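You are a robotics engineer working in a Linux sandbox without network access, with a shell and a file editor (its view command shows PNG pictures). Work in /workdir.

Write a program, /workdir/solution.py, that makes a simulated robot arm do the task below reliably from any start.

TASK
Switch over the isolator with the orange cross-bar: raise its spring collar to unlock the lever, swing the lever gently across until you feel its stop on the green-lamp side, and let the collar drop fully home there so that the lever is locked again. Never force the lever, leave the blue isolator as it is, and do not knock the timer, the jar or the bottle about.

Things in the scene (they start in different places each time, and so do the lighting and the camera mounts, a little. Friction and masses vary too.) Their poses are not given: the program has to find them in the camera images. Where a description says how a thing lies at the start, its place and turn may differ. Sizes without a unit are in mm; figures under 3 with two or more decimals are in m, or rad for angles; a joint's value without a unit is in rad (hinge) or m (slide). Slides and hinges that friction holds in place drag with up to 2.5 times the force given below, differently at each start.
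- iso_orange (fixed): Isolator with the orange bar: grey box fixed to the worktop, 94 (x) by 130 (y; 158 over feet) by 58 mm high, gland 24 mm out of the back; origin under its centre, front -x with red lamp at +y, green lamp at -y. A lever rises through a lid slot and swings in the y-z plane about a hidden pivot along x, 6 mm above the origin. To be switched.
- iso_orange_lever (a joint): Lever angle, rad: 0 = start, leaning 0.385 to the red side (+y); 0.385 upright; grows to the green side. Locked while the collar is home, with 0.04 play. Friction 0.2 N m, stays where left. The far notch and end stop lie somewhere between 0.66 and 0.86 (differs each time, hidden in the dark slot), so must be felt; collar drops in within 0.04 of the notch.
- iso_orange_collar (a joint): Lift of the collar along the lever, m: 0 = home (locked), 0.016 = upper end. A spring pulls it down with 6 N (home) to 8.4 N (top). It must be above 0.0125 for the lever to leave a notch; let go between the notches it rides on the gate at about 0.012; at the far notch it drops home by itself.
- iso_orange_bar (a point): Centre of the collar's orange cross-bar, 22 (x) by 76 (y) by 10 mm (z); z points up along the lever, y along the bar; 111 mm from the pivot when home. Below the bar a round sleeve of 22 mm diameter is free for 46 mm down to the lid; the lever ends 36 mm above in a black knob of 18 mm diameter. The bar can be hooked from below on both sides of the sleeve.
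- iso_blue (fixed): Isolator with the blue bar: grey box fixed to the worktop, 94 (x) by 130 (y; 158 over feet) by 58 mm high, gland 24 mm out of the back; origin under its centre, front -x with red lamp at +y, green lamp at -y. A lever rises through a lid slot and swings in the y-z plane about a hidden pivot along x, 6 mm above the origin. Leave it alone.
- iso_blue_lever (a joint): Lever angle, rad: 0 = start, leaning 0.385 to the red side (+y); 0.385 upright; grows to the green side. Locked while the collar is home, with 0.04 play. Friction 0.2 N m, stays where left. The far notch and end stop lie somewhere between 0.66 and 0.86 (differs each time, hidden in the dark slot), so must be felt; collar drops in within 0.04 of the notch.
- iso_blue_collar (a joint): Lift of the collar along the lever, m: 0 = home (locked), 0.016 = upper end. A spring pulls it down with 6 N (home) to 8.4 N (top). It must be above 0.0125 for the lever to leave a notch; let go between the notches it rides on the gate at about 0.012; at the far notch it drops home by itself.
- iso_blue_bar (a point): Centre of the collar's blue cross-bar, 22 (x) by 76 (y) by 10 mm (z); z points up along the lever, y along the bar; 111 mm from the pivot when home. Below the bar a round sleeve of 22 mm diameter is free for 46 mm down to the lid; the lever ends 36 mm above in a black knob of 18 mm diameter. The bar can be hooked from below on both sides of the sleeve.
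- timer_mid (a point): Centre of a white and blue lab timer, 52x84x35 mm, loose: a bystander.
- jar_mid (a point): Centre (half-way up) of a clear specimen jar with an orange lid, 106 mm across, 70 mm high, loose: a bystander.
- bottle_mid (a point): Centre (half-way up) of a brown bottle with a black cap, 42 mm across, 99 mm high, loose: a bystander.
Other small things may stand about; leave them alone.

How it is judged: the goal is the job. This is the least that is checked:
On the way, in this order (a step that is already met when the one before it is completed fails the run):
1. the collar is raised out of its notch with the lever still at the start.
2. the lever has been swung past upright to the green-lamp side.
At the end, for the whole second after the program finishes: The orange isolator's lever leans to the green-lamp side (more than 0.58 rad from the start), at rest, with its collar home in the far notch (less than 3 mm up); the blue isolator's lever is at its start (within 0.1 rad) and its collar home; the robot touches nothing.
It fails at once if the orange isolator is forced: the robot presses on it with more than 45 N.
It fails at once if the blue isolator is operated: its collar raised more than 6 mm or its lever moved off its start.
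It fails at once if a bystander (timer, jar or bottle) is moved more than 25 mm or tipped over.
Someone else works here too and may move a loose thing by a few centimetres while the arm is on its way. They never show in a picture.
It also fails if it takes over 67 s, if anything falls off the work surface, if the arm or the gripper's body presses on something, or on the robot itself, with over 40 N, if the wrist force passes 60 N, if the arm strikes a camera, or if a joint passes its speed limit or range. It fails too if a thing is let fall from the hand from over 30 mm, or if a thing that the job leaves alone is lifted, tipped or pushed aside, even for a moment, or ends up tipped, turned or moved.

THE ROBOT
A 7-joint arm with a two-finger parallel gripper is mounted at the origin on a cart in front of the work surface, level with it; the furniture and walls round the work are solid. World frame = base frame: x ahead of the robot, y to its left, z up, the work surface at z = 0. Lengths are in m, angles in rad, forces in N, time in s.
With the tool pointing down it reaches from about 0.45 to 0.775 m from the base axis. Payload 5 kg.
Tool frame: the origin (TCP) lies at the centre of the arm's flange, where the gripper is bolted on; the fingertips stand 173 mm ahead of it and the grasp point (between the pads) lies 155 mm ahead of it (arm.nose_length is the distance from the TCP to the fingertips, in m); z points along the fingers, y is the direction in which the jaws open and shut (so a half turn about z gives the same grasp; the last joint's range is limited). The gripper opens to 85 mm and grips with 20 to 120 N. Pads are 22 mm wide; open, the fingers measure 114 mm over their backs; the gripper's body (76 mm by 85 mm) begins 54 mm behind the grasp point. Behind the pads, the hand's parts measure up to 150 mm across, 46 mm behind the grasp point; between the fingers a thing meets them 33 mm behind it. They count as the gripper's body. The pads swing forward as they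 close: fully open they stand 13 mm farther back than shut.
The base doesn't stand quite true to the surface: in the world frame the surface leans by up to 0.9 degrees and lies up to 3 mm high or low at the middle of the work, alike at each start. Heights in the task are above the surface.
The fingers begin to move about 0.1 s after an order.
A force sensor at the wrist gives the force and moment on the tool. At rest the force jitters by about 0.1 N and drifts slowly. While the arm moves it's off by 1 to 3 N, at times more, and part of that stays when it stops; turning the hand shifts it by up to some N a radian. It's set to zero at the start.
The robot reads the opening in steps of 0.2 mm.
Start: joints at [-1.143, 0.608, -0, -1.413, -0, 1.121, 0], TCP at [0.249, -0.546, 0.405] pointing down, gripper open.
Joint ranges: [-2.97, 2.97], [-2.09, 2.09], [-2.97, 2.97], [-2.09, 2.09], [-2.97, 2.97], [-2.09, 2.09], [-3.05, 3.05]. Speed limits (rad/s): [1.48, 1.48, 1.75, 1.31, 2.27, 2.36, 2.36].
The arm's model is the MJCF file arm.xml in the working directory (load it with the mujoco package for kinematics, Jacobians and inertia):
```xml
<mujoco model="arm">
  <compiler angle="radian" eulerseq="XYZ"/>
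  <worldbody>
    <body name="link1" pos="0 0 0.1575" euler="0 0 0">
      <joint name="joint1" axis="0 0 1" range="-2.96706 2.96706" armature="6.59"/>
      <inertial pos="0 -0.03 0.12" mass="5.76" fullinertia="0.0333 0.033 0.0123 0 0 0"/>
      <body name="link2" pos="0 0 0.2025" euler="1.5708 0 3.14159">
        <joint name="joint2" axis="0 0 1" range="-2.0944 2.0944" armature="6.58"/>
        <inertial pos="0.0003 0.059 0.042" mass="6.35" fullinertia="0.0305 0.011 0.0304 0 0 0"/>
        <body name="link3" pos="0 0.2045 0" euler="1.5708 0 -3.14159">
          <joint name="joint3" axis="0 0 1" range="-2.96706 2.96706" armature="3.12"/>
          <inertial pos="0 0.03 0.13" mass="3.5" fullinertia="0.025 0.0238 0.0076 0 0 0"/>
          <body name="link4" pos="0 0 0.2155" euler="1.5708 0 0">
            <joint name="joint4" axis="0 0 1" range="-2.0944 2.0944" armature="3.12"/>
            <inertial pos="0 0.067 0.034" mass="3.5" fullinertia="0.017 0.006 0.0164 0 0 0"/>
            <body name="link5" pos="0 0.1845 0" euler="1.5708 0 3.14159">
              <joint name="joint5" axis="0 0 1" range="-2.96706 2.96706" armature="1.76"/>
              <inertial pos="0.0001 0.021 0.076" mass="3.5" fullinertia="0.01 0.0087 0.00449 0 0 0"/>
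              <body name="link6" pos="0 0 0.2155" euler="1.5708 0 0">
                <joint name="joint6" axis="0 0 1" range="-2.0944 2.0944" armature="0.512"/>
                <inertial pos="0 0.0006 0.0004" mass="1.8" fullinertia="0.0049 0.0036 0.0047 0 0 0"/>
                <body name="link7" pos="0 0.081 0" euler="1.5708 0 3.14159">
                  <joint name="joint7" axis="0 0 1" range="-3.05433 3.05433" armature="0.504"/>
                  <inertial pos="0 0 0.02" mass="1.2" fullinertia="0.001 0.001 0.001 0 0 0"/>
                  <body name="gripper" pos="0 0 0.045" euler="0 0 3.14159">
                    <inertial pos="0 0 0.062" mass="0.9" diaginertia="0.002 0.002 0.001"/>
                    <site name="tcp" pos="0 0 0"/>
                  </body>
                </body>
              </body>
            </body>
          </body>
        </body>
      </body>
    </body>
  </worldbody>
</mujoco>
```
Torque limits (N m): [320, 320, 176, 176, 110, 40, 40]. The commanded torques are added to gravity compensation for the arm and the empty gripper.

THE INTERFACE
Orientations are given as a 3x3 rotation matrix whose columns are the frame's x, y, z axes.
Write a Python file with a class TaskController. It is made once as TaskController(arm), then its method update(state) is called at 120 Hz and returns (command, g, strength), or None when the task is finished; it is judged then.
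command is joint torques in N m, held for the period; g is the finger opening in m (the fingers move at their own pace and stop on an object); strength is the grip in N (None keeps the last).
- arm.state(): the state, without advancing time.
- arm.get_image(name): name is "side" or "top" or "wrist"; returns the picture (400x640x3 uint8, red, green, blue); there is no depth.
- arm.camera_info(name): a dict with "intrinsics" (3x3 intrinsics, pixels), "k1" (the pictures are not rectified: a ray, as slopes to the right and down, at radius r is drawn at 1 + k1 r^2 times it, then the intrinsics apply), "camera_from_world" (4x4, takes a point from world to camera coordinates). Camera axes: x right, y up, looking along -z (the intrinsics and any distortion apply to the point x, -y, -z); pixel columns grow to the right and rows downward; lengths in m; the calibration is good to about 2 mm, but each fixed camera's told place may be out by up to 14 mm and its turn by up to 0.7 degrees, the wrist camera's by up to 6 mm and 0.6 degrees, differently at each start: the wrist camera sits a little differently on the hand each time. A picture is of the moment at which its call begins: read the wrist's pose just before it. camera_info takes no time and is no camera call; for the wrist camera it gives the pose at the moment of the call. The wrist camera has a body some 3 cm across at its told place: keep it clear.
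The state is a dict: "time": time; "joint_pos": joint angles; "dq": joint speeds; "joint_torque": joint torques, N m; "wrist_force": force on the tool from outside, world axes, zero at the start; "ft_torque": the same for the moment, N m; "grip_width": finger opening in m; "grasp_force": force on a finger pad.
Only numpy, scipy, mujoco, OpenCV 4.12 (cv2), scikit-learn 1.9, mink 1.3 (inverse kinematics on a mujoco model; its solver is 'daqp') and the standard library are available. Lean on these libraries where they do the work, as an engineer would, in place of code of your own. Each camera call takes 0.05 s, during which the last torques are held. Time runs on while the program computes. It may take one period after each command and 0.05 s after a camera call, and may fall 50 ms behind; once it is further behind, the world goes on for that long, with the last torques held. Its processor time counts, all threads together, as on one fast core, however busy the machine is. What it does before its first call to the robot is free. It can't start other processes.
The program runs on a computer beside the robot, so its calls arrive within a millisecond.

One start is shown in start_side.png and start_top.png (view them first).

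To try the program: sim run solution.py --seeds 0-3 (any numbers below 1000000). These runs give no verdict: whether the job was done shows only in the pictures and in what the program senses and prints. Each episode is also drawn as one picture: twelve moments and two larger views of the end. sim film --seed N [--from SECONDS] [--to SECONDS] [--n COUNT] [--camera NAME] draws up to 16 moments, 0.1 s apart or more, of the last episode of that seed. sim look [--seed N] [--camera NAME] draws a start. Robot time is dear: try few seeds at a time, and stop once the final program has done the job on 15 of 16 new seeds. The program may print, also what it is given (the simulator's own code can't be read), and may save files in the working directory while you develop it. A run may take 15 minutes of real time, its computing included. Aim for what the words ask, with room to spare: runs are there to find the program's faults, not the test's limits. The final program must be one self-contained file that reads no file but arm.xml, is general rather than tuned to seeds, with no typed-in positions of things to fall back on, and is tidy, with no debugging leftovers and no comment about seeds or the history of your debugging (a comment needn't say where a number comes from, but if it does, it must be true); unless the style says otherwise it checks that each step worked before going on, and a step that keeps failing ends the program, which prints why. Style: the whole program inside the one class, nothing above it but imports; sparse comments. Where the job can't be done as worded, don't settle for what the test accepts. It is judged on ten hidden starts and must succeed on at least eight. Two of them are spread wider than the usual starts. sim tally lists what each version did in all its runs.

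```bash
cd /workdir; ls -la; sim --help; cat arm.xml | head -5; nproc
```

View /workdir/start_side.png

View /workdir/start_top.png

```text
total 708
drwxr-xr-x  3 agent agent   4096 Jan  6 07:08 .
drwxr-xr-x 23 root  root    4096 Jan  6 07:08 ..
-rw-r--r--  1 agent agent   2242 Jan  1  1970 arm.xml
drwxr-xr-x  2 agent agent   4096 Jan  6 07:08 pics
-rw-r--r--  1 agent agent 393193 Jan  1  1970 start_side.png
-rw-r--r--  1 agent agent 313563 Jan  1  1970 start_top.png
usage: sim [-h] {run,look,film,tally} ...

positional arguments:
  {run,look,film,tally}

options:
  -h, --help            show this help message and exit
<mujoco model="arm">
  <compiler angle="radian" eulerseq="XYZ"/>
  <worldbody>
    <body name="link1" pos="0 0 0.1575" euler="0 0 0">
      <joint name="joint1" axis="0 0 1" range="-2.96706 2.96706" armature="6.59"/>
4
```

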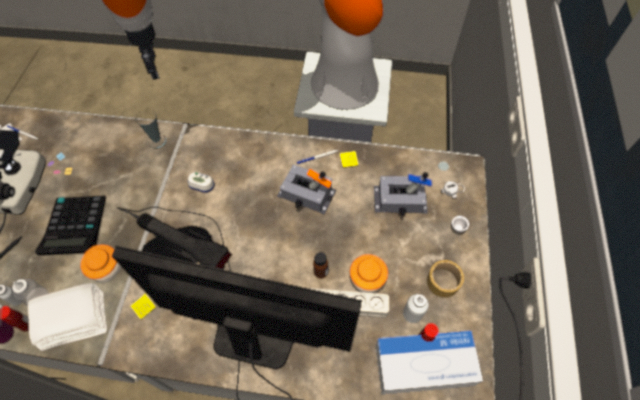

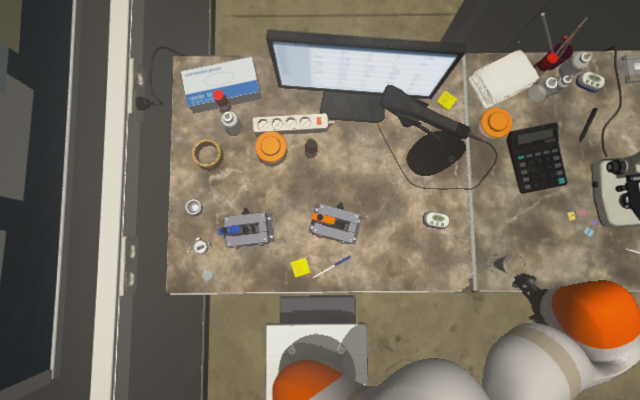

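```bash
cd /workdir; for c in run look film tally; do sim $c --help; done; ls pics; for s in 1 2 3 4 5 6; do sim look --seed $s; done; ls pics
```

```text
usage: sim run [-h] [--seeds SEEDS] [--film] program

positional arguments:
  program

options:
  -h, --help     show this help message and exit
  --seeds SEEDS
  --film
usage: sim look [-h] [--seed SEED] [--camera CAMERA]

options:
  -h, --help       show this help message and exit
  --seed SEED
  --camera CAMERA
usage: sim film [-h] [--seed SEED] [--from START] [--to STOP] [--n N]
                [--camera CAMERA]

options:
  -h, --help       show this help message and exit
  --seed SEED
  --from START
  --to STOP
  --n N
  --camera CAMERA
usage: sim tally [-h] [program]

positional arguments:
  program

options:
  -h, --help  show this help message and exit
picture: /workdir/pics/look_1.png
picture: /workdir/pics/look_2.png
picture: /workdir/pics/look_3.png
picture: /workdir/pics/look_4.png
picture: /workdir/pics/look_5.png
picture: /workdir/pics/look_6.png
look_1.png
look_2.png
look_3.png
look_4.png
look_5.png
look_6.png
```

View /workdir/pics/look_1.png

View /workdir/pics/look_2.png

View /workdir/pics/look_3.png

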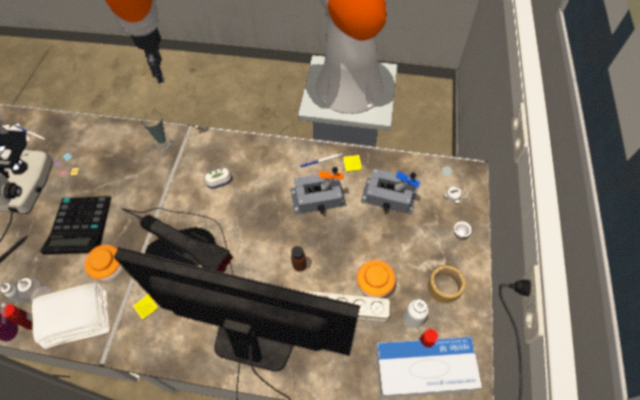

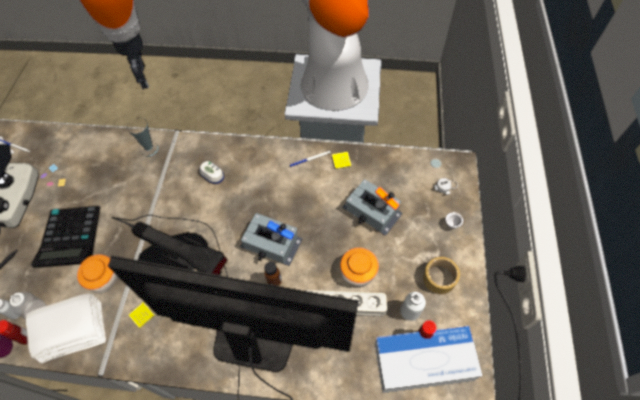

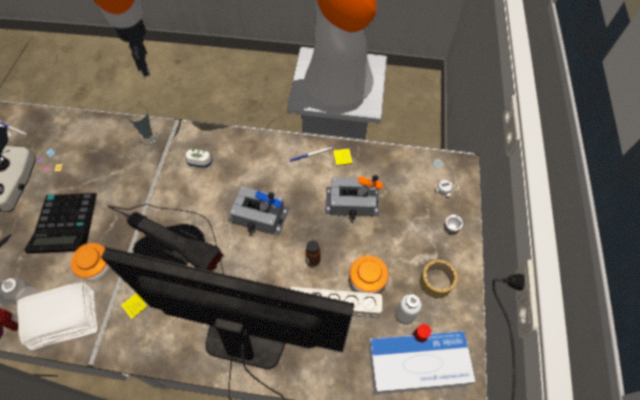

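```bash
cd /workdir; mkdir -p dev; cat > probe.py <<'E'
import numpy as np, cv2, pickle
class TaskController:
    def __init__(s, arm):
        s.arm=arm; np.set_printoptions(precision=4,suppress=True)
        print(arm.state(), arm.nose_length, [a for a in dir(arm) if a[0]!='_'])
        d={}
        for n in ['side','top','wrist']:
            c=arm.camera_info(n); print(n,c, np.linalg.inv(c['camera_from_world'])); d[n]=(c,arm.get_image(n))
        pickle.dump(d,open('dev/probe.pkl','wb'))
        cv2.imwrite('dev/w.png',d['wrist'][1][...,::-1])
    def update(s,st):
        print(st); return None
E
sim run probe.py --seeds 0; python -c "
import cv2,numpy as np
for s in (4,5,6): print(cv2.imread(f'pics/look_{s}.png').shape)
cv2.imwrite('dev/m.png',np.vstack([cv2.imread(f'pics/look_{s}.png') for s in (4,5,6)]))"
```

```text
seed 0: ran (1.45 s)
  peaks (forces smoothed over 0.04 s; joint_speed as a share of its limit): {'wrist_N': 0.4, 'joint_speed': 0.01}
  printed:
    {'time': 0.0, 'joint_pos': array([-1.143 ,  0.6083,  0.    , -1.4136,  0.    ,  1.1206,  0.    ]), 'dq': array([-0.0015, -0.0006, -0.0013, -0.    ,  0.0007,  0.0023,  0.0002]), 'joint_torque': array([  0.1218, -58.4609,  -0.4141,  23.7807,  -0.636 ,   0.0249,
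             0.0209]), 'wrist_force': array([0., 0., 0.]), 'ft_torque': array([-0.0041, -0.0027, -0.0062]), 'grasp_force': 0.0, 'grip_width': 0.08549799999999999} 0.1734 ['Unreachable', 'camera_info', 'get_image', 'nose_length', 'state']
    side {'intrinsics': array([[472.3811,   0.    , 321.4363],
           [  0.    , 472.3811, 195.9893],
           [  0.    ,   0.    ,   1.    ]]), 'k1': -0.067212656442554, 'camera_from_world': array([[-0.1397,  0.9901, -0.0102,  0.0832],
           [-0.842 , -0.1134,  0.5274,  0.3743],
           [ 0.521 ,  0.0823,  0.8496, -1.6493],
           [ 0.    ,  0.    ,  0.    ,  1.    ]])} [[-0.1397 -0.842   0.521   1.1861]
     [ 0.9901 -0.1134  0.0823  0.0957]
     [-0.0102  0.5274  0.8496  1.2047]
     [ 0.      0.      0.      1.    ]]
    top {'intrinsics': array([[425.811 ,   0.    , 319.2465],
           [  0.    , 425.811 , 200.627 ],
           [  0.    ,   0.    ,   1.    ]]), 'k1': 0.02562061093025988, 'camera_from_world': array([[-0.003 , -1.    ,  0.0088,  0.0168],
           [ 0.9946, -0.0021,  0.1041, -0.5398],
           [-0.1041,  0.0091,  0.9945, -1.3506],
           [ 0.    ,  0.    ,  0.    ,  1.    ]])} [[-0.003   0.9946 -0.1041  0.3963]
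     [-1.     -0.0021  0.0091  0.028 ]
     [ 0.0088  0.1041  0.9945  1.3992]
     [ 0.      0.      0.      1.    ]]
    wrist {'intrinsics': array([[332.642 ,   0.    , 316.6083],
           [  0.    , 332.642 , 193.9151],
           [  0.    ,   0.    ,   1.    ]]), 'k1': -0.0025766468962529956, 'camera_from_world': array([[-0.9097, -0.4152, -0.0001,  0.0165],
           [ 0.3966, -0.8688, -0.2965, -0.5356],
           [ 0.123 , -0.2698,  0.955 , -0.5572],
           [ 0.    ,  0.    ,  0.    ,  1.    ]])} [[-0.9097  0.3966  0.123   0.296 ]
     [-0.4152 -0.8688 -0.2698 -0.6088]
     [-0.0001 -0.2965  0.955   0.3733]
     [ 0.      0.      0.      1.    ]]
    {'time': 0.15, 'joint_pos': array([-1.143 ,  0.6083,  0.    , -1.4136,  0.    ,  1.1206,  0.    ]), 'dq': array([-0.0005,  0.0001, -0.0003, -0.0003,  0.0016,  0.0007,  0.0005]), 'joint_torque': array([  0.1506, -58.4162,  -0.4179,  23.782 ,  -0.6422,   0.0226,
            -0.0001]), 'wrist_force': array([-0.0098,  0.0348, -0.0682]), 'ft_torque': array([-0.0034, -0.0095,  0.0056]), 'grasp_force': 0.0, 'grip_width': 0.08549799999999999}
1 run
(400, 640, 3)
(400, 640, 3)
(400, 640, 3)
```

View /workdir/dev/w.png

View /workdir/dev/m.png

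```bash
cd /workdir; ls pics; python -c "
import mujoco,numpy as np
np.set_printoptions(precision=4,suppress=True)
m=mujoco.MjModel.from_xml_path('arm.xml');d=mujoco.MjData(m);d.qpos[:]=[-1.143,.6083,0,-1.4136,0,1.1206,0];mujoco.mj_forward(m,d)
R=d.site_xmat[0].reshape(3,3);p=d.site_xpos[0];print(R,p)
import pickle;D=pickle.load(open('dev/probe.pkl','rb'))
T=np.linalg.inv(D['wrist'][0]['camera_from_world']);print(R.T@T[:3,:3],R.T@(T[:3,3]-p))
print(mujoco.__version__)
"
```

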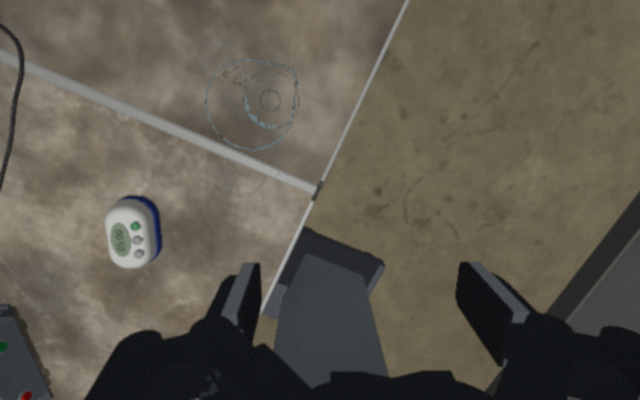

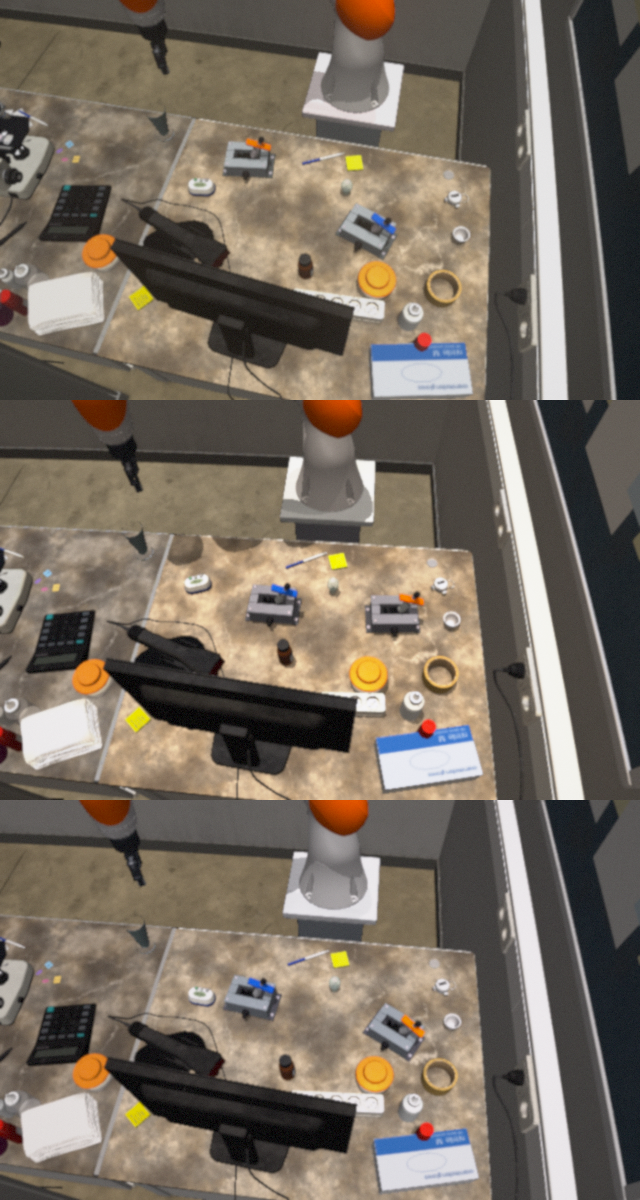

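```text
look_1.png
look_2.png
look_3.png
look_4.png
look_5.png
look_6.png
[[ 0.4149 -0.9099 -0.0004]
 [-0.9099 -0.4149  0.0008]
 [-0.0009 -0.     -1.    ]] [ 0.2489 -0.5458  0.4043]
[[ 0.0004  0.9553  0.2957]
 [ 1.     -0.0004 -0.    ]
 [ 0.0001  0.2957 -0.9553]] [ 0.0769 -0.0167  0.0309]
3.10.0
```

```bash
cd /workdir; cat > dev/tri.py <<'E'
import pickle,numpy as np,cv2
np.set_printoptions(precision=3,suppress=True)
D=pickle.load(open('dev/probe.pkl','rb'))
def ray(n,uv):
    c=D[n][0];T=np.linalg.inv(c['camera_from_world'])
    x,y=cv2.undistortPoints(np.array([[uv]],float),c['intrinsics'],np.array([c['k1'],0,0,0]))[0,0]
    d=T[:3,:3]@[x,-y,-1];return T[:3,3],d/np.linalg.norm(d)
def tri(t,s):
    (a,u),(b,v)=ray('top',t),ray('side',s);k=np.linalg.lstsq(np.c_[u,-v],b-a,rcond=None)[0]
    return (a+u*k[0]+b+v*k[1])/2,np.linalg.norm(a+u*k[0]-b-v*k[1])
for n,t,s in [('monL',(268,35),(358,305)),('monR',(465,46),(115,248)),('lampL',(388,97),(226,258)),('lampR',(467,132),(141,218)),('bar',(323,218),(319,179)),('blue',(230,231),(420,181)),('jar',(271,147),(369,271)),('glass',(515,264),(149,121))]:print(n,tri(t,s))
cv2.imwrite('dev/m.png',np.vstack([cv2.resize(D['top'][1][20:290,180:520,::-1],None,fx=3,fy=3,interpolation=cv2.INTER_CUBIC),cv2.resize(D['side'][1][140:350,100:440,::-1],None,fx=3,fy=3,interpolation=cv2.INTER_CUBIC)]))
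E
python dev/tri.py; ls pics
```

View /workdir/dev/m.png

```text
monL (array([0.907, 0.128, 0.405]), np.float64(0.02956583225190845))
monR (array([ 0.871, -0.336,  0.424]), np.float64(0.012486986515529536))
lampL (array([ 0.798, -0.174,  0.273]), np.float64(0.005886002551870409))
lampR (array([ 0.712, -0.404,  0.239]), np.float64(0.017535440875547845))
bar (array([ 0.478, -0.008,  0.139]), np.float64(0.027298435204247424))
blue (array([0.44 , 0.267, 0.13 ]), np.float64(0.029116201966000843))
jar (array([0.704, 0.153, 0.086]), np.float64(0.028380531390754308))
glass (array([ 0.341, -0.555,  0.14 ]), np.float64(0.0006957408659609708))
look_1.png
look_2.png
look_3.png
look_4.png
look_5.png
look_6.png
```

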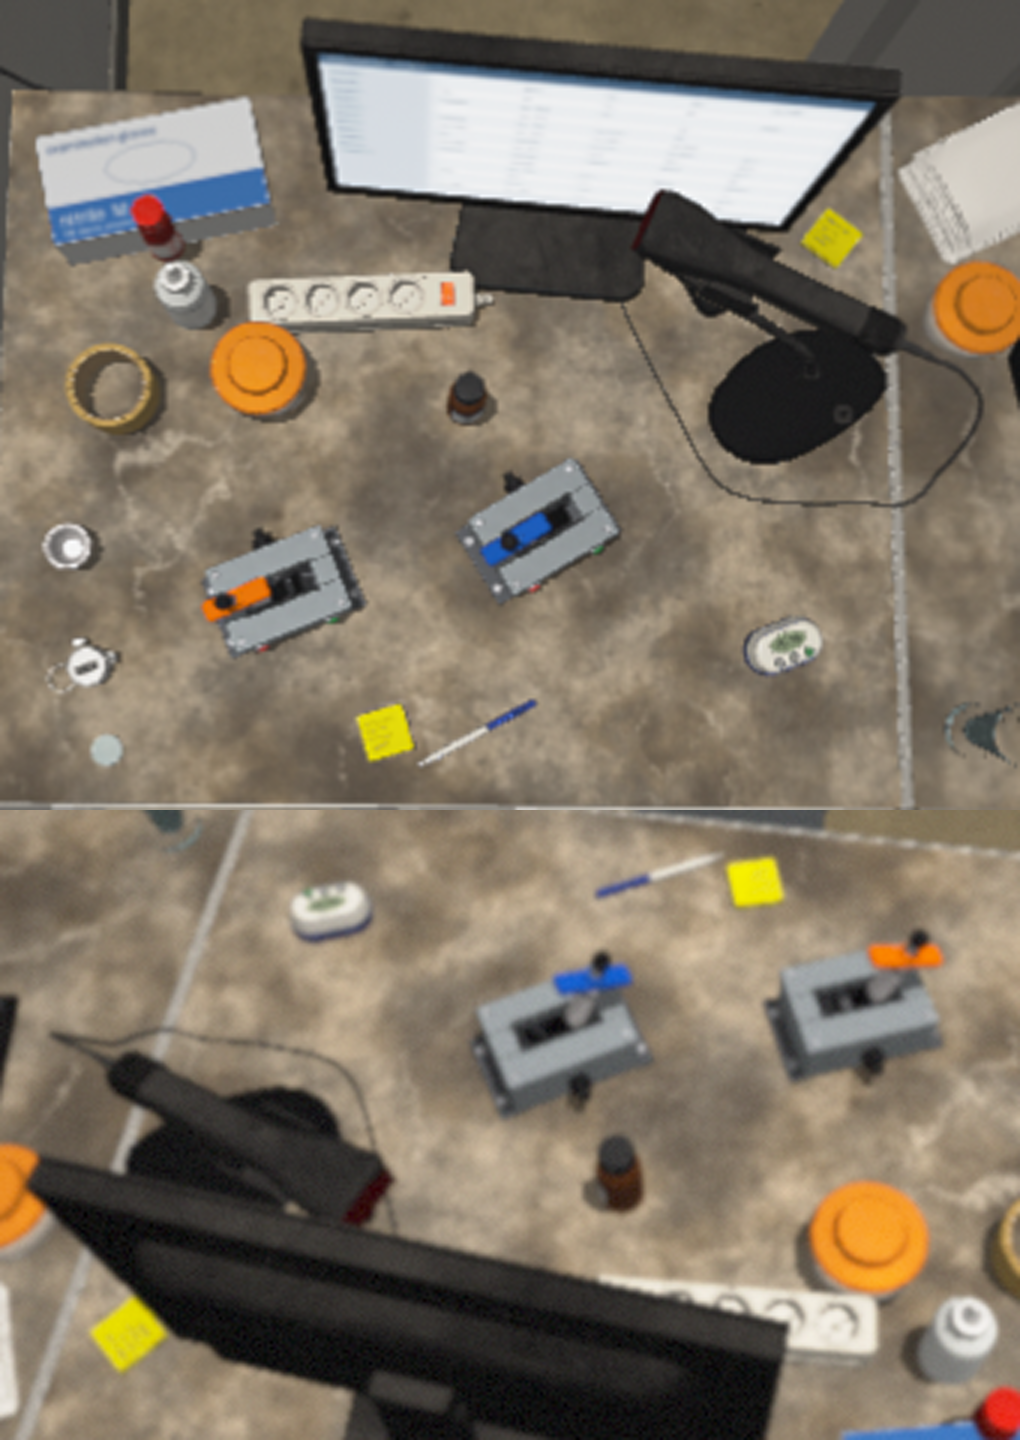

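```bash
cd /workdir; time (for s in $(seq 0 39); do sim look --seed $s --camera top >/dev/null; cp pics/look_$s*.png dev/ 2>/dev/null; done); ls pics | head -50; cat >> dev/tri.py <<'E'
print('plug',tri((143,100),(522,280)), 'sock', tri((131,262),(514,130)), 'deskcorner',tri((167,293),(485,155)))
E
python dev/tri.py | tail -1
```

```text
look_1.png
look_10.png
look_11.png
look_12.png
look_13.png
look_14.png
look_15.png
look_16.png
look_17.png
look_18.png
look_19.png
look_2.png
look_20.png
look_21.png
look_22.png
look_23.png
look_24.png
look_25.png
look_26.png
look_27.png
look_28.png
look_29.png
look_3.png
look_30.png
look_31.png
look_32.png
look_33.png
look_34.png
look_35.png
look_36.png
look_37.png
look_38.png
look_39.png
look_4.png
look_40.png
look_41.png
look_42.png
look_43.png
look_44.png
look_45.png
look_46.png
look_5.png
look_6.png
look_7.png
look_8.png
look_9.png
plug (array([0.776, 0.461, 0.305]), np.float64(0.03543226918153499)) sock (array([0.356, 0.482, 0.286]), np.float64(0.03650411297432872)) deskcorner (array([0.251, 0.477, 0.037]), np.float64(0.027578585832790735))

real	5m18.271s
user	0m2.858s
sys	0m2.240s
```

```bash
cd /workdir; rm dev/look*; python -c "
import cv2,numpy as np
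I=[cv2.imread(f'pics/look_{s}.png')[100:300,150:490] for s in range(7,47)]
cv2.imwrite('dev/m.png',np.vstack([np.hstack(I[i:i+5]) for i in range(0,40,5)]))"
```

View /workdir/dev/m.png

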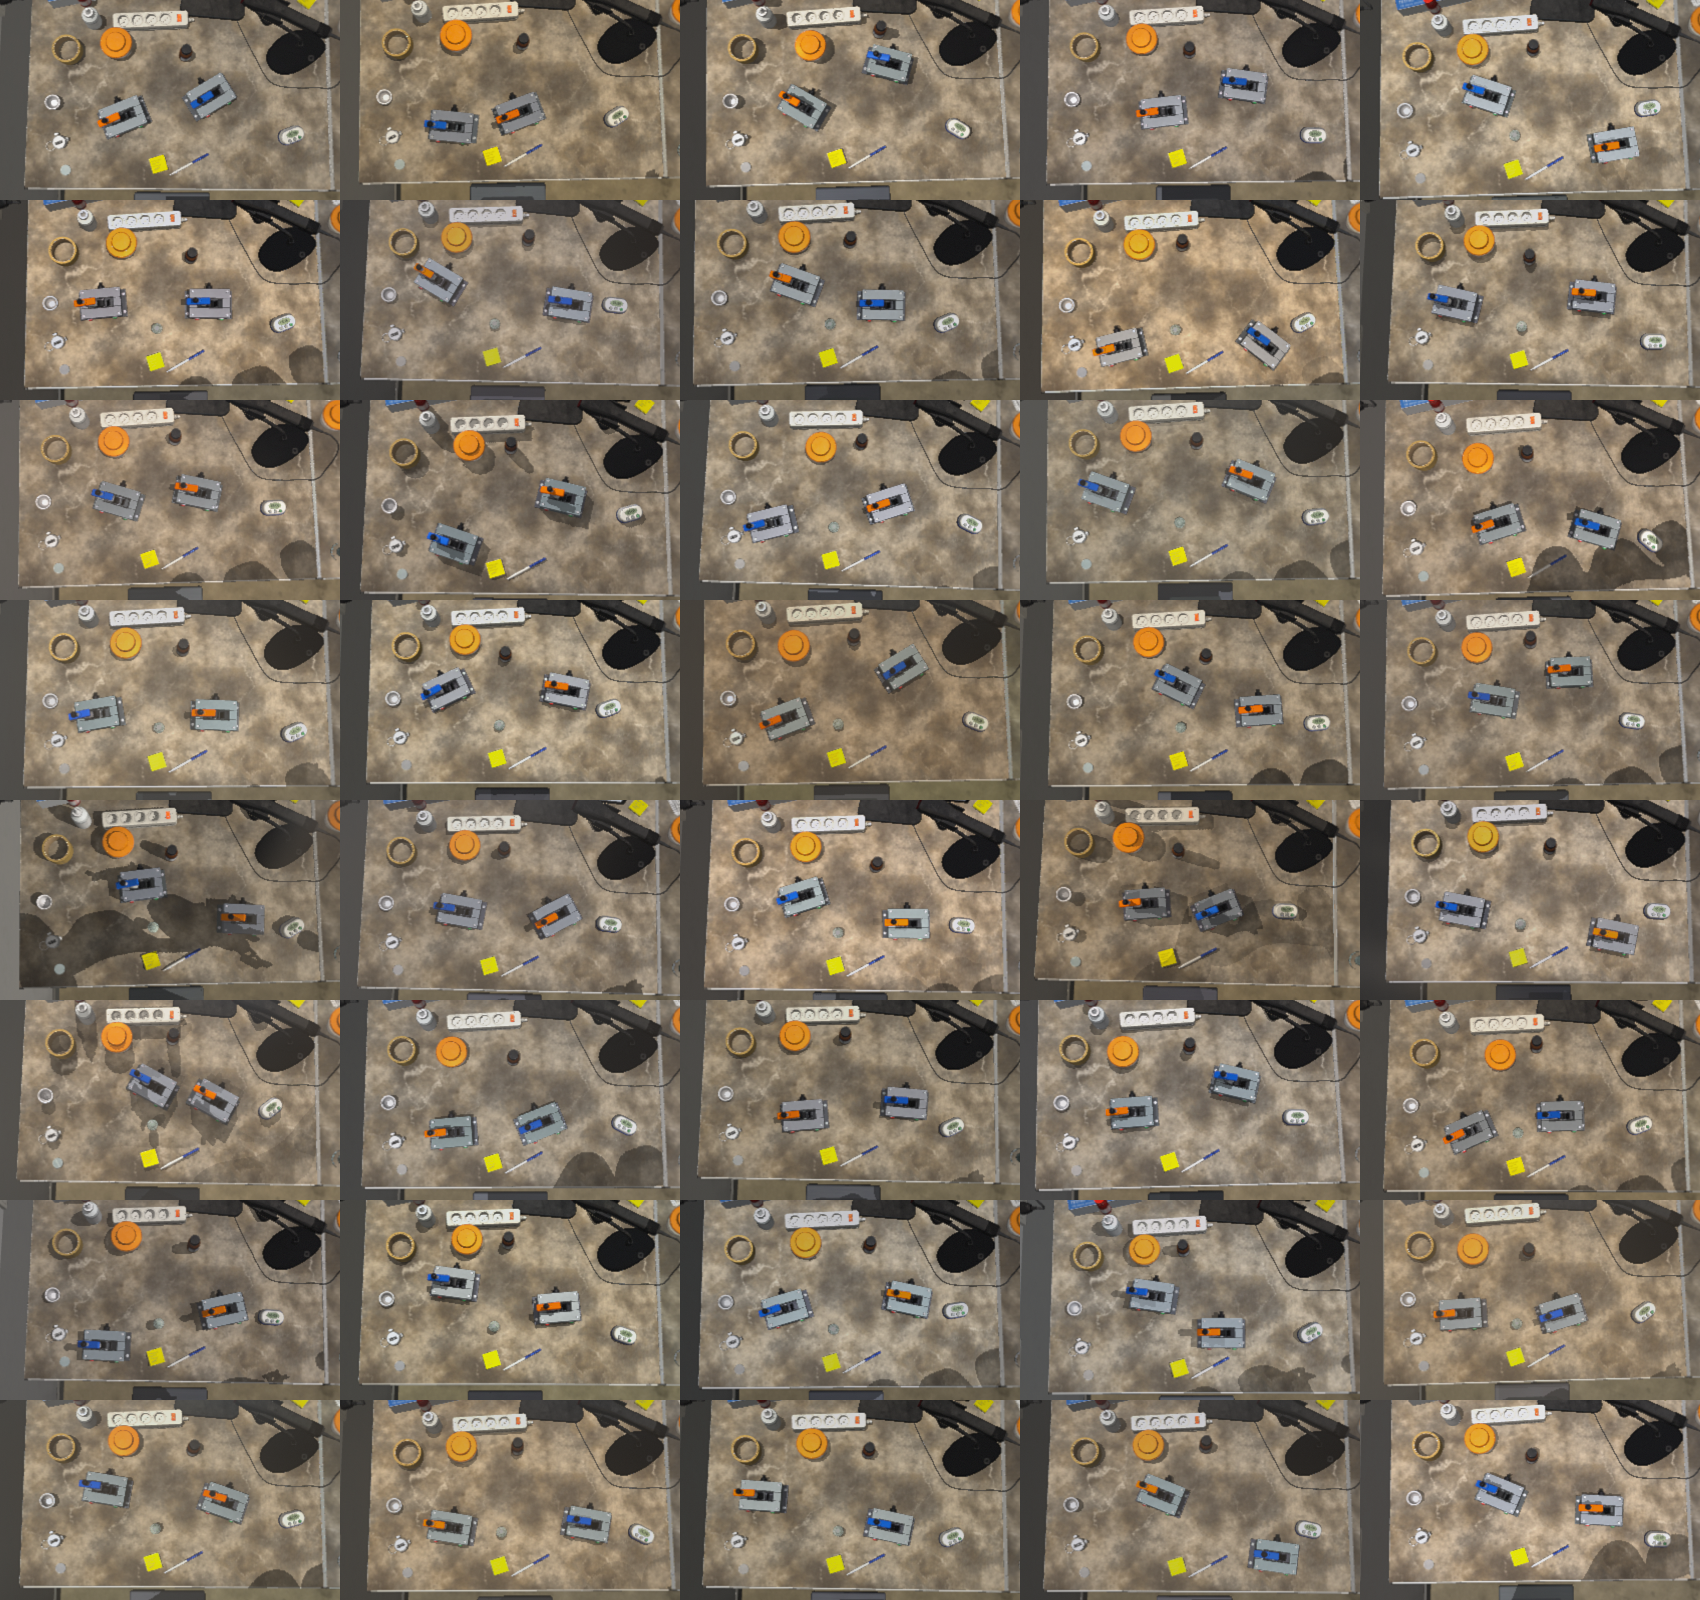

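```bash
cd /workdir; python -c "
import cv2,numpy as np,pickle
D=pickle.load(open('dev/probe.pkl','rb'))
g=lambda a:(255*(a/255.)**.6).astype('uint8')
cv2.imwrite('dev/m.png',g(np.hstack([cv2.resize(D['top'][1][:,40:260,::-1],None,fx=3,fy=3,interpolation=cv2.INTER_CUBIC),cv2.resize(D['side'][1][:,420:640,::-1],None,fx=3,fy=3,interpolation=cv2.INTER_CUBIC)])))"
```

View /workdir/dev/m.png

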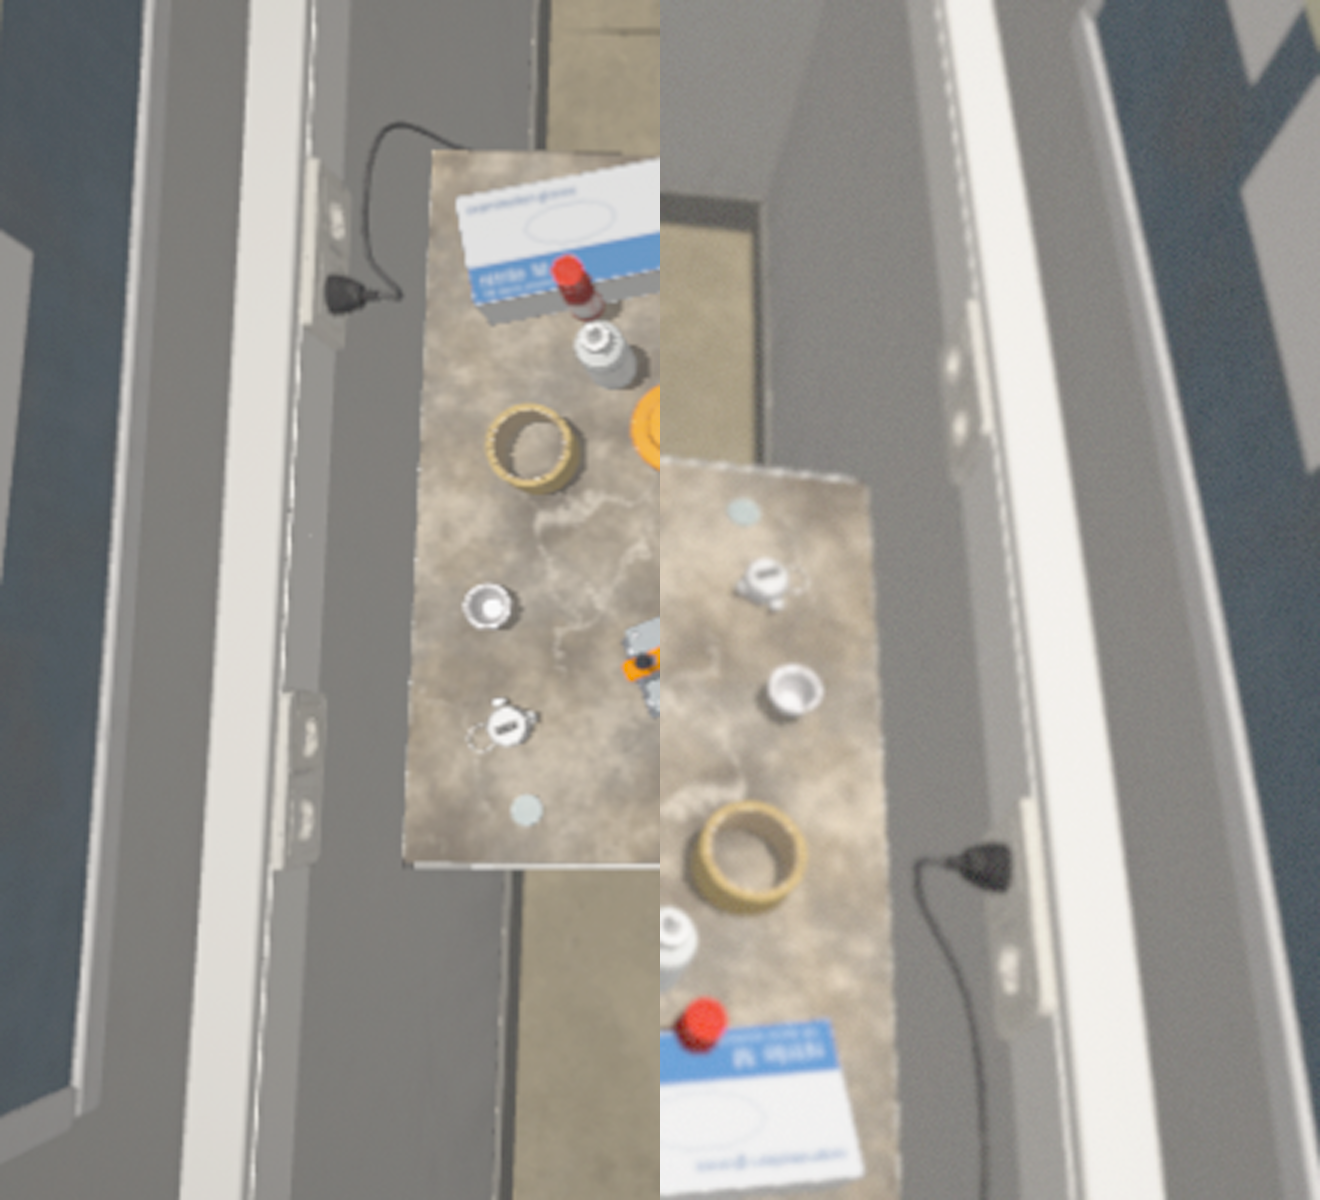

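```bash
cd /workdir; cat >> dev/tri.py <<'E'
f=lambda a,b:tri((40+a[0]/3,a[1]/3),(420+(b[0]-660)/3,b[1]/3))
print('plug',f((345,295),(988,867)),'sock',f((310,738),(960,427)),f((305,820),(953,366)),f((337,222),(1009,970)),'corner',f((404,860),(866,484)),'plate top',f((290,692),(985,433)))
print(tri((180+305/3,20+22/3),(100+785/3,140+(1325-810)/3)),tri((180+650/3,20+215/3),(100+378/3,140+(1185-810)/3)),tri((180+885/3,20+330/3),(100+132/3,140+(1075-810)/3)))
E
python dev/tri.py | tail -2
```

```text
plug (array([0.789, 0.459, 0.286]), np.float64(0.006236798344451529)) sock (array([0.396, 0.475, 0.279]), np.float64(0.0018845101710952836)) (array([0.326, 0.477, 0.276]), np.float64(0.0005372518733765214)) (array([0.859, 0.47 , 0.28 ]), np.float64(0.005558289794415114)) corner (array([0.268, 0.475, 0.023]), np.float64(0.004011797829472394)) plate top (array([0.435, 0.478, 0.32 ]), np.float64(0.0027786651294836187))
(array([0.923, 0.115, 0.41 ]), np.float64(0.01149530141883793)) (array([ 0.813, -0.185,  0.268]), np.float64(0.020941231550053143)) (array([ 0.722, -0.422,  0.206]), np.float64(0.014728111920615851))
```

```bash
cd /workdir; cat > dev/coarse.py <<'E'
import pickle,numpy as np,cv2
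np.set_printoptions(precision=3,suppress=True)
D=pickle.load(open('dev/probe.pkl','rb'));c=D['top'][0]
def plane(c,uv,z):
    T=np.linalg.inv(c['camera_from_world'])
    xy=cv2.undistortPoints(uv.reshape(-1,1,2).astype(float),c['intrinsics'],np.array([c['k1'],0,0,0]))[:,0]
    d=np.c_[xy[:,0],-xy[:,1],-np.ones(len(xy))]@T[:3,:3].T
    return T[:3,3]+d*((z-T[2,3])/d[:,2:])
for s in range(40):
    im=cv2.imread(f'pics/look_{s+7}.png');h=cv2.cvtColor(im,cv2.COLOR_BGR2HSV)
    m=cv2.inRange(h,(5,140,50),(22,255,255))
    n,l=cv2.connectedComponents(cv2.dilate(m,np.ones((5,5))))
    out=[]
    for i in range(1,n):
        k=(l==i)&(m>0);uv=np.argwhere(k)[:,::-1]
        if len(uv)<25: continue
        p=plane(c,uv,.109)[:,:2]
        (x,y),(a,b),t=cv2.minAreaRect(p.astype('f4'))
        if a>b:t+=90
        t=(t+90)%180-90
        L,W=max(a,b),min(a,b)
        if abs(L-.072)<.03 and W<.045:
            o=np.array([x,y])-.0417*np.array([-np.sin(np.radians(t)),np.cos(np.radians(t))])
            out.append(f'o={o} r={np.hypot(*o):.3f} az={np.degrees(np.arctan2(o[1],o[0])):.0f} yaw={t:.0f} L={L:.3f} W={W:.3f} n={len(uv)} hsv={np.median(h[k],0)}')
    print(s,*out,sep=' | ')
E
python dev/coarse.py
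```

```text
0 | o=[0.492 0.162] r=0.518 az=18 yaw=24 L=0.071 W=0.022 n=143 hsv=[ 14. 244. 224.]
1 | o=[ 0.499 -0.017] r=0.500 az=-2 yaw=20 L=0.075 W=0.023 n=160 hsv=[ 14.  244.  202.5]
2 | o=[0.52  0.163] r=0.545 az=17 yaw=-27 L=0.067 W=0.024 n=141 hsv=[ 14. 244. 221.]
3 | o=[0.503 0.103] r=0.514 az=12 yaw=8 L=0.068 W=0.022 n=130 hsv=[ 13. 244. 223.]
4 | o=[ 0.4   -0.257] r=0.476 az=-33 yaw=11 L=0.079 W=0.023 n=173 hsv=[ 16. 244. 218.]
5 | o=[0.534 0.233] r=0.582 az=24 yaw=7 L=0.065 W=0.022 n=122 hsv=[ 14.  243.  211.5]
6 | o=[0.605 0.243] r=0.652 az=22 yaw=-28 L=0.062 W=0.022 n=104 hsv=[ 15.  219.5 182. ]
7 | o=[0.593 0.188] r=0.622 az=18 yaw=-19 L=0.068 W=0.021 n=129 hsv=[ 15. 243. 202.]
8 | o=[0.394 0.235] r=0.459 az=31 yaw=14 L=0.066 W=0.023 n=133 hsv=[ 16. 244. 215.]
9 | o=[ 0.555 -0.19 ] r=0.587 az=-19 yaw=-4 L=0.073 W=0.022 n=149 hsv=[ 15. 244. 222.]
10 | o=[ 0.566 -0.076] r=0.571 az=-8 yaw=-11 L=0.071 W=0.022 n=132 hsv=[ 13.  241.5 216. ]
11 | o=[ 0.553 -0.156] r=0.575 az=-16 yaw=-12 L=0.075 W=0.022 n=151 hsv=[ 14. 244. 222.]
12 | o=[ 0.53  -0.111] r=0.542 az=-12 yaw=18 L=0.073 W=0.022 n=145 hsv=[ 15. 244. 222.]
13 | o=[ 0.606 -0.181] r=0.633 az=-17 yaw=-19 L=0.074 W=0.022 n=140 hsv=[ 14. 239. 222.]
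14 | o=[0.47  0.119] r=0.485 az=14 yaw=20 L=0.070 W=0.022 n=137 hsv=[ 14. 244. 218.]
15 | o=[ 0.495 -0.128] r=0.511 az=-15 yaw=-0 L=0.073 W=0.021 n=142 hsv=[ 14. 225. 215.]
16 | o=[ 0.572 -0.169] r=0.597 az=-16 yaw=-9 L=0.074 W=0.022 n=150 hsv=[ 14. 244. 217.]
17 | o=[0.483 0.218] r=0.530 az=24 yaw=22 L=0.069 W=0.022 n=133 hsv=[ 13. 238. 189.]
18 | o=[ 0.508 -0.212] r=0.550 az=-23 yaw=3 L=0.077 W=0.022 n=156 hsv=[ 14.  244.  223.5]
19 | o=[ 0.635 -0.116] r=0.645 az=-10 yaw=4 L=0.072 W=0.022 n=137 hsv=[ 13. 243. 200.]
20 | o=[ 0.479 -0.219] r=0.527 az=-25 yaw=-1 L=0.073 W=0.021 n=149 hsv=[ 14. 209. 118.]
21 | o=[ 0.492 -0.132] r=0.509 az=-15 yaw=30 L=0.074 W=0.022 n=146 hsv=[ 13. 229. 192.]
22 | o=[0.71  0.296] r=0.769 az=23 yaw=64 L=0.080 W=0.035 n=39 hsv=[ 19. 142. 195.] | o=[ 0.466 -0.167] r=0.495 az=-20 yaw=-0 L=0.073 W=0.018 n=151 hsv=[ 17. 244. 223.]
23 | o=[0.531 0.157] r=0.554 az=17 yaw=7 L=0.068 W=0.022 n=134 hsv=[ 13.  242.  192.5]
24 | o=[ 0.425 -0.254] r=0.495 az=-31 yaw=-10 L=0.075 W=0.023 n=154 hsv=[ 17.5 229.  200. ]
25 | o=[ 0.541 -0.128] r=0.556 az=-13 yaw=-26 L=0.071 W=0.021 n=132 hsv=[ 14.  228.5 226.5]
26 | o=[0.44 0.2 ] r=0.483 az=24 yaw=5 L=0.064 W=0.022 n=124 hsv=[ 15.  244.  216.5]
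27 | o=[0.493 0.16 ] r=0.518 az=18 yaw=5 L=0.068 W=0.022 n=133 hsv=[ 14. 242. 182.]
28 | o=[0.504 0.194] r=0.540 az=21 yaw=5 L=0.068 W=0.022 n=129 hsv=[ 14. 245. 215.]
29 | o=[0.686 0.293] r=0.746 az=23 yaw=33 L=0.079 W=0.039 n=30 hsv=[ 19.  141.  164.5] | o=[0.442 0.207] r=0.488 az=25 yaw=24 L=0.067 W=0.023 n=133 hsv=[ 13. 244. 218.]
30 | o=[ 0.507 -0.159] r=0.532 az=-17 yaw=10 L=0.074 W=0.022 n=141 hsv=[ 14. 241. 168.]
31 | o=[ 0.518 -0.144] r=0.538 az=-16 yaw=6 L=0.077 W=0.022 n=155 hsv=[ 14. 244. 216.]
32 | o=[ 0.545 -0.175] r=0.572 az=-18 yaw=-11 L=0.074 W=0.022 n=144 hsv=[ 17.  242.5 194. ]
33 | o=[ 0.437 -0.083] r=0.445 az=-11 yaw=-0 L=0.070 W=0.021 n=149 hsv=[ 14. 243. 175.]
34 | o=[0.497 0.234] r=0.549 az=25 yaw=4 L=0.064 W=0.021 n=120 hsv=[ 14.  219.  204.5]
35 | o=[ 0.536 -0.162] r=0.560 az=-17 yaw=-17 L=0.072 W=0.021 n=140 hsv=[ 13. 224. 214.]
36 | o=[0.456 0.204] r=0.500 az=24 yaw=-8 L=0.066 W=0.023 n=129 hsv=[ 16. 243. 203.]
37 | o=[0.557 0.296] r=0.631 az=28 yaw=-0 L=0.064 W=0.021 n=123 hsv=[ 16. 243. 203.]
38 | o=[0.561 0.107] r=0.571 az=11 yaw=-19 L=0.066 W=0.020 n=113 hsv=[ 16. 243. 198.]
39 | o=[ 0.506 -0.212] r=0.548 az=-23 yaw=-6 L=0.076 W=0.023 n=154 hsv=[ 15. 245. 230.]
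```

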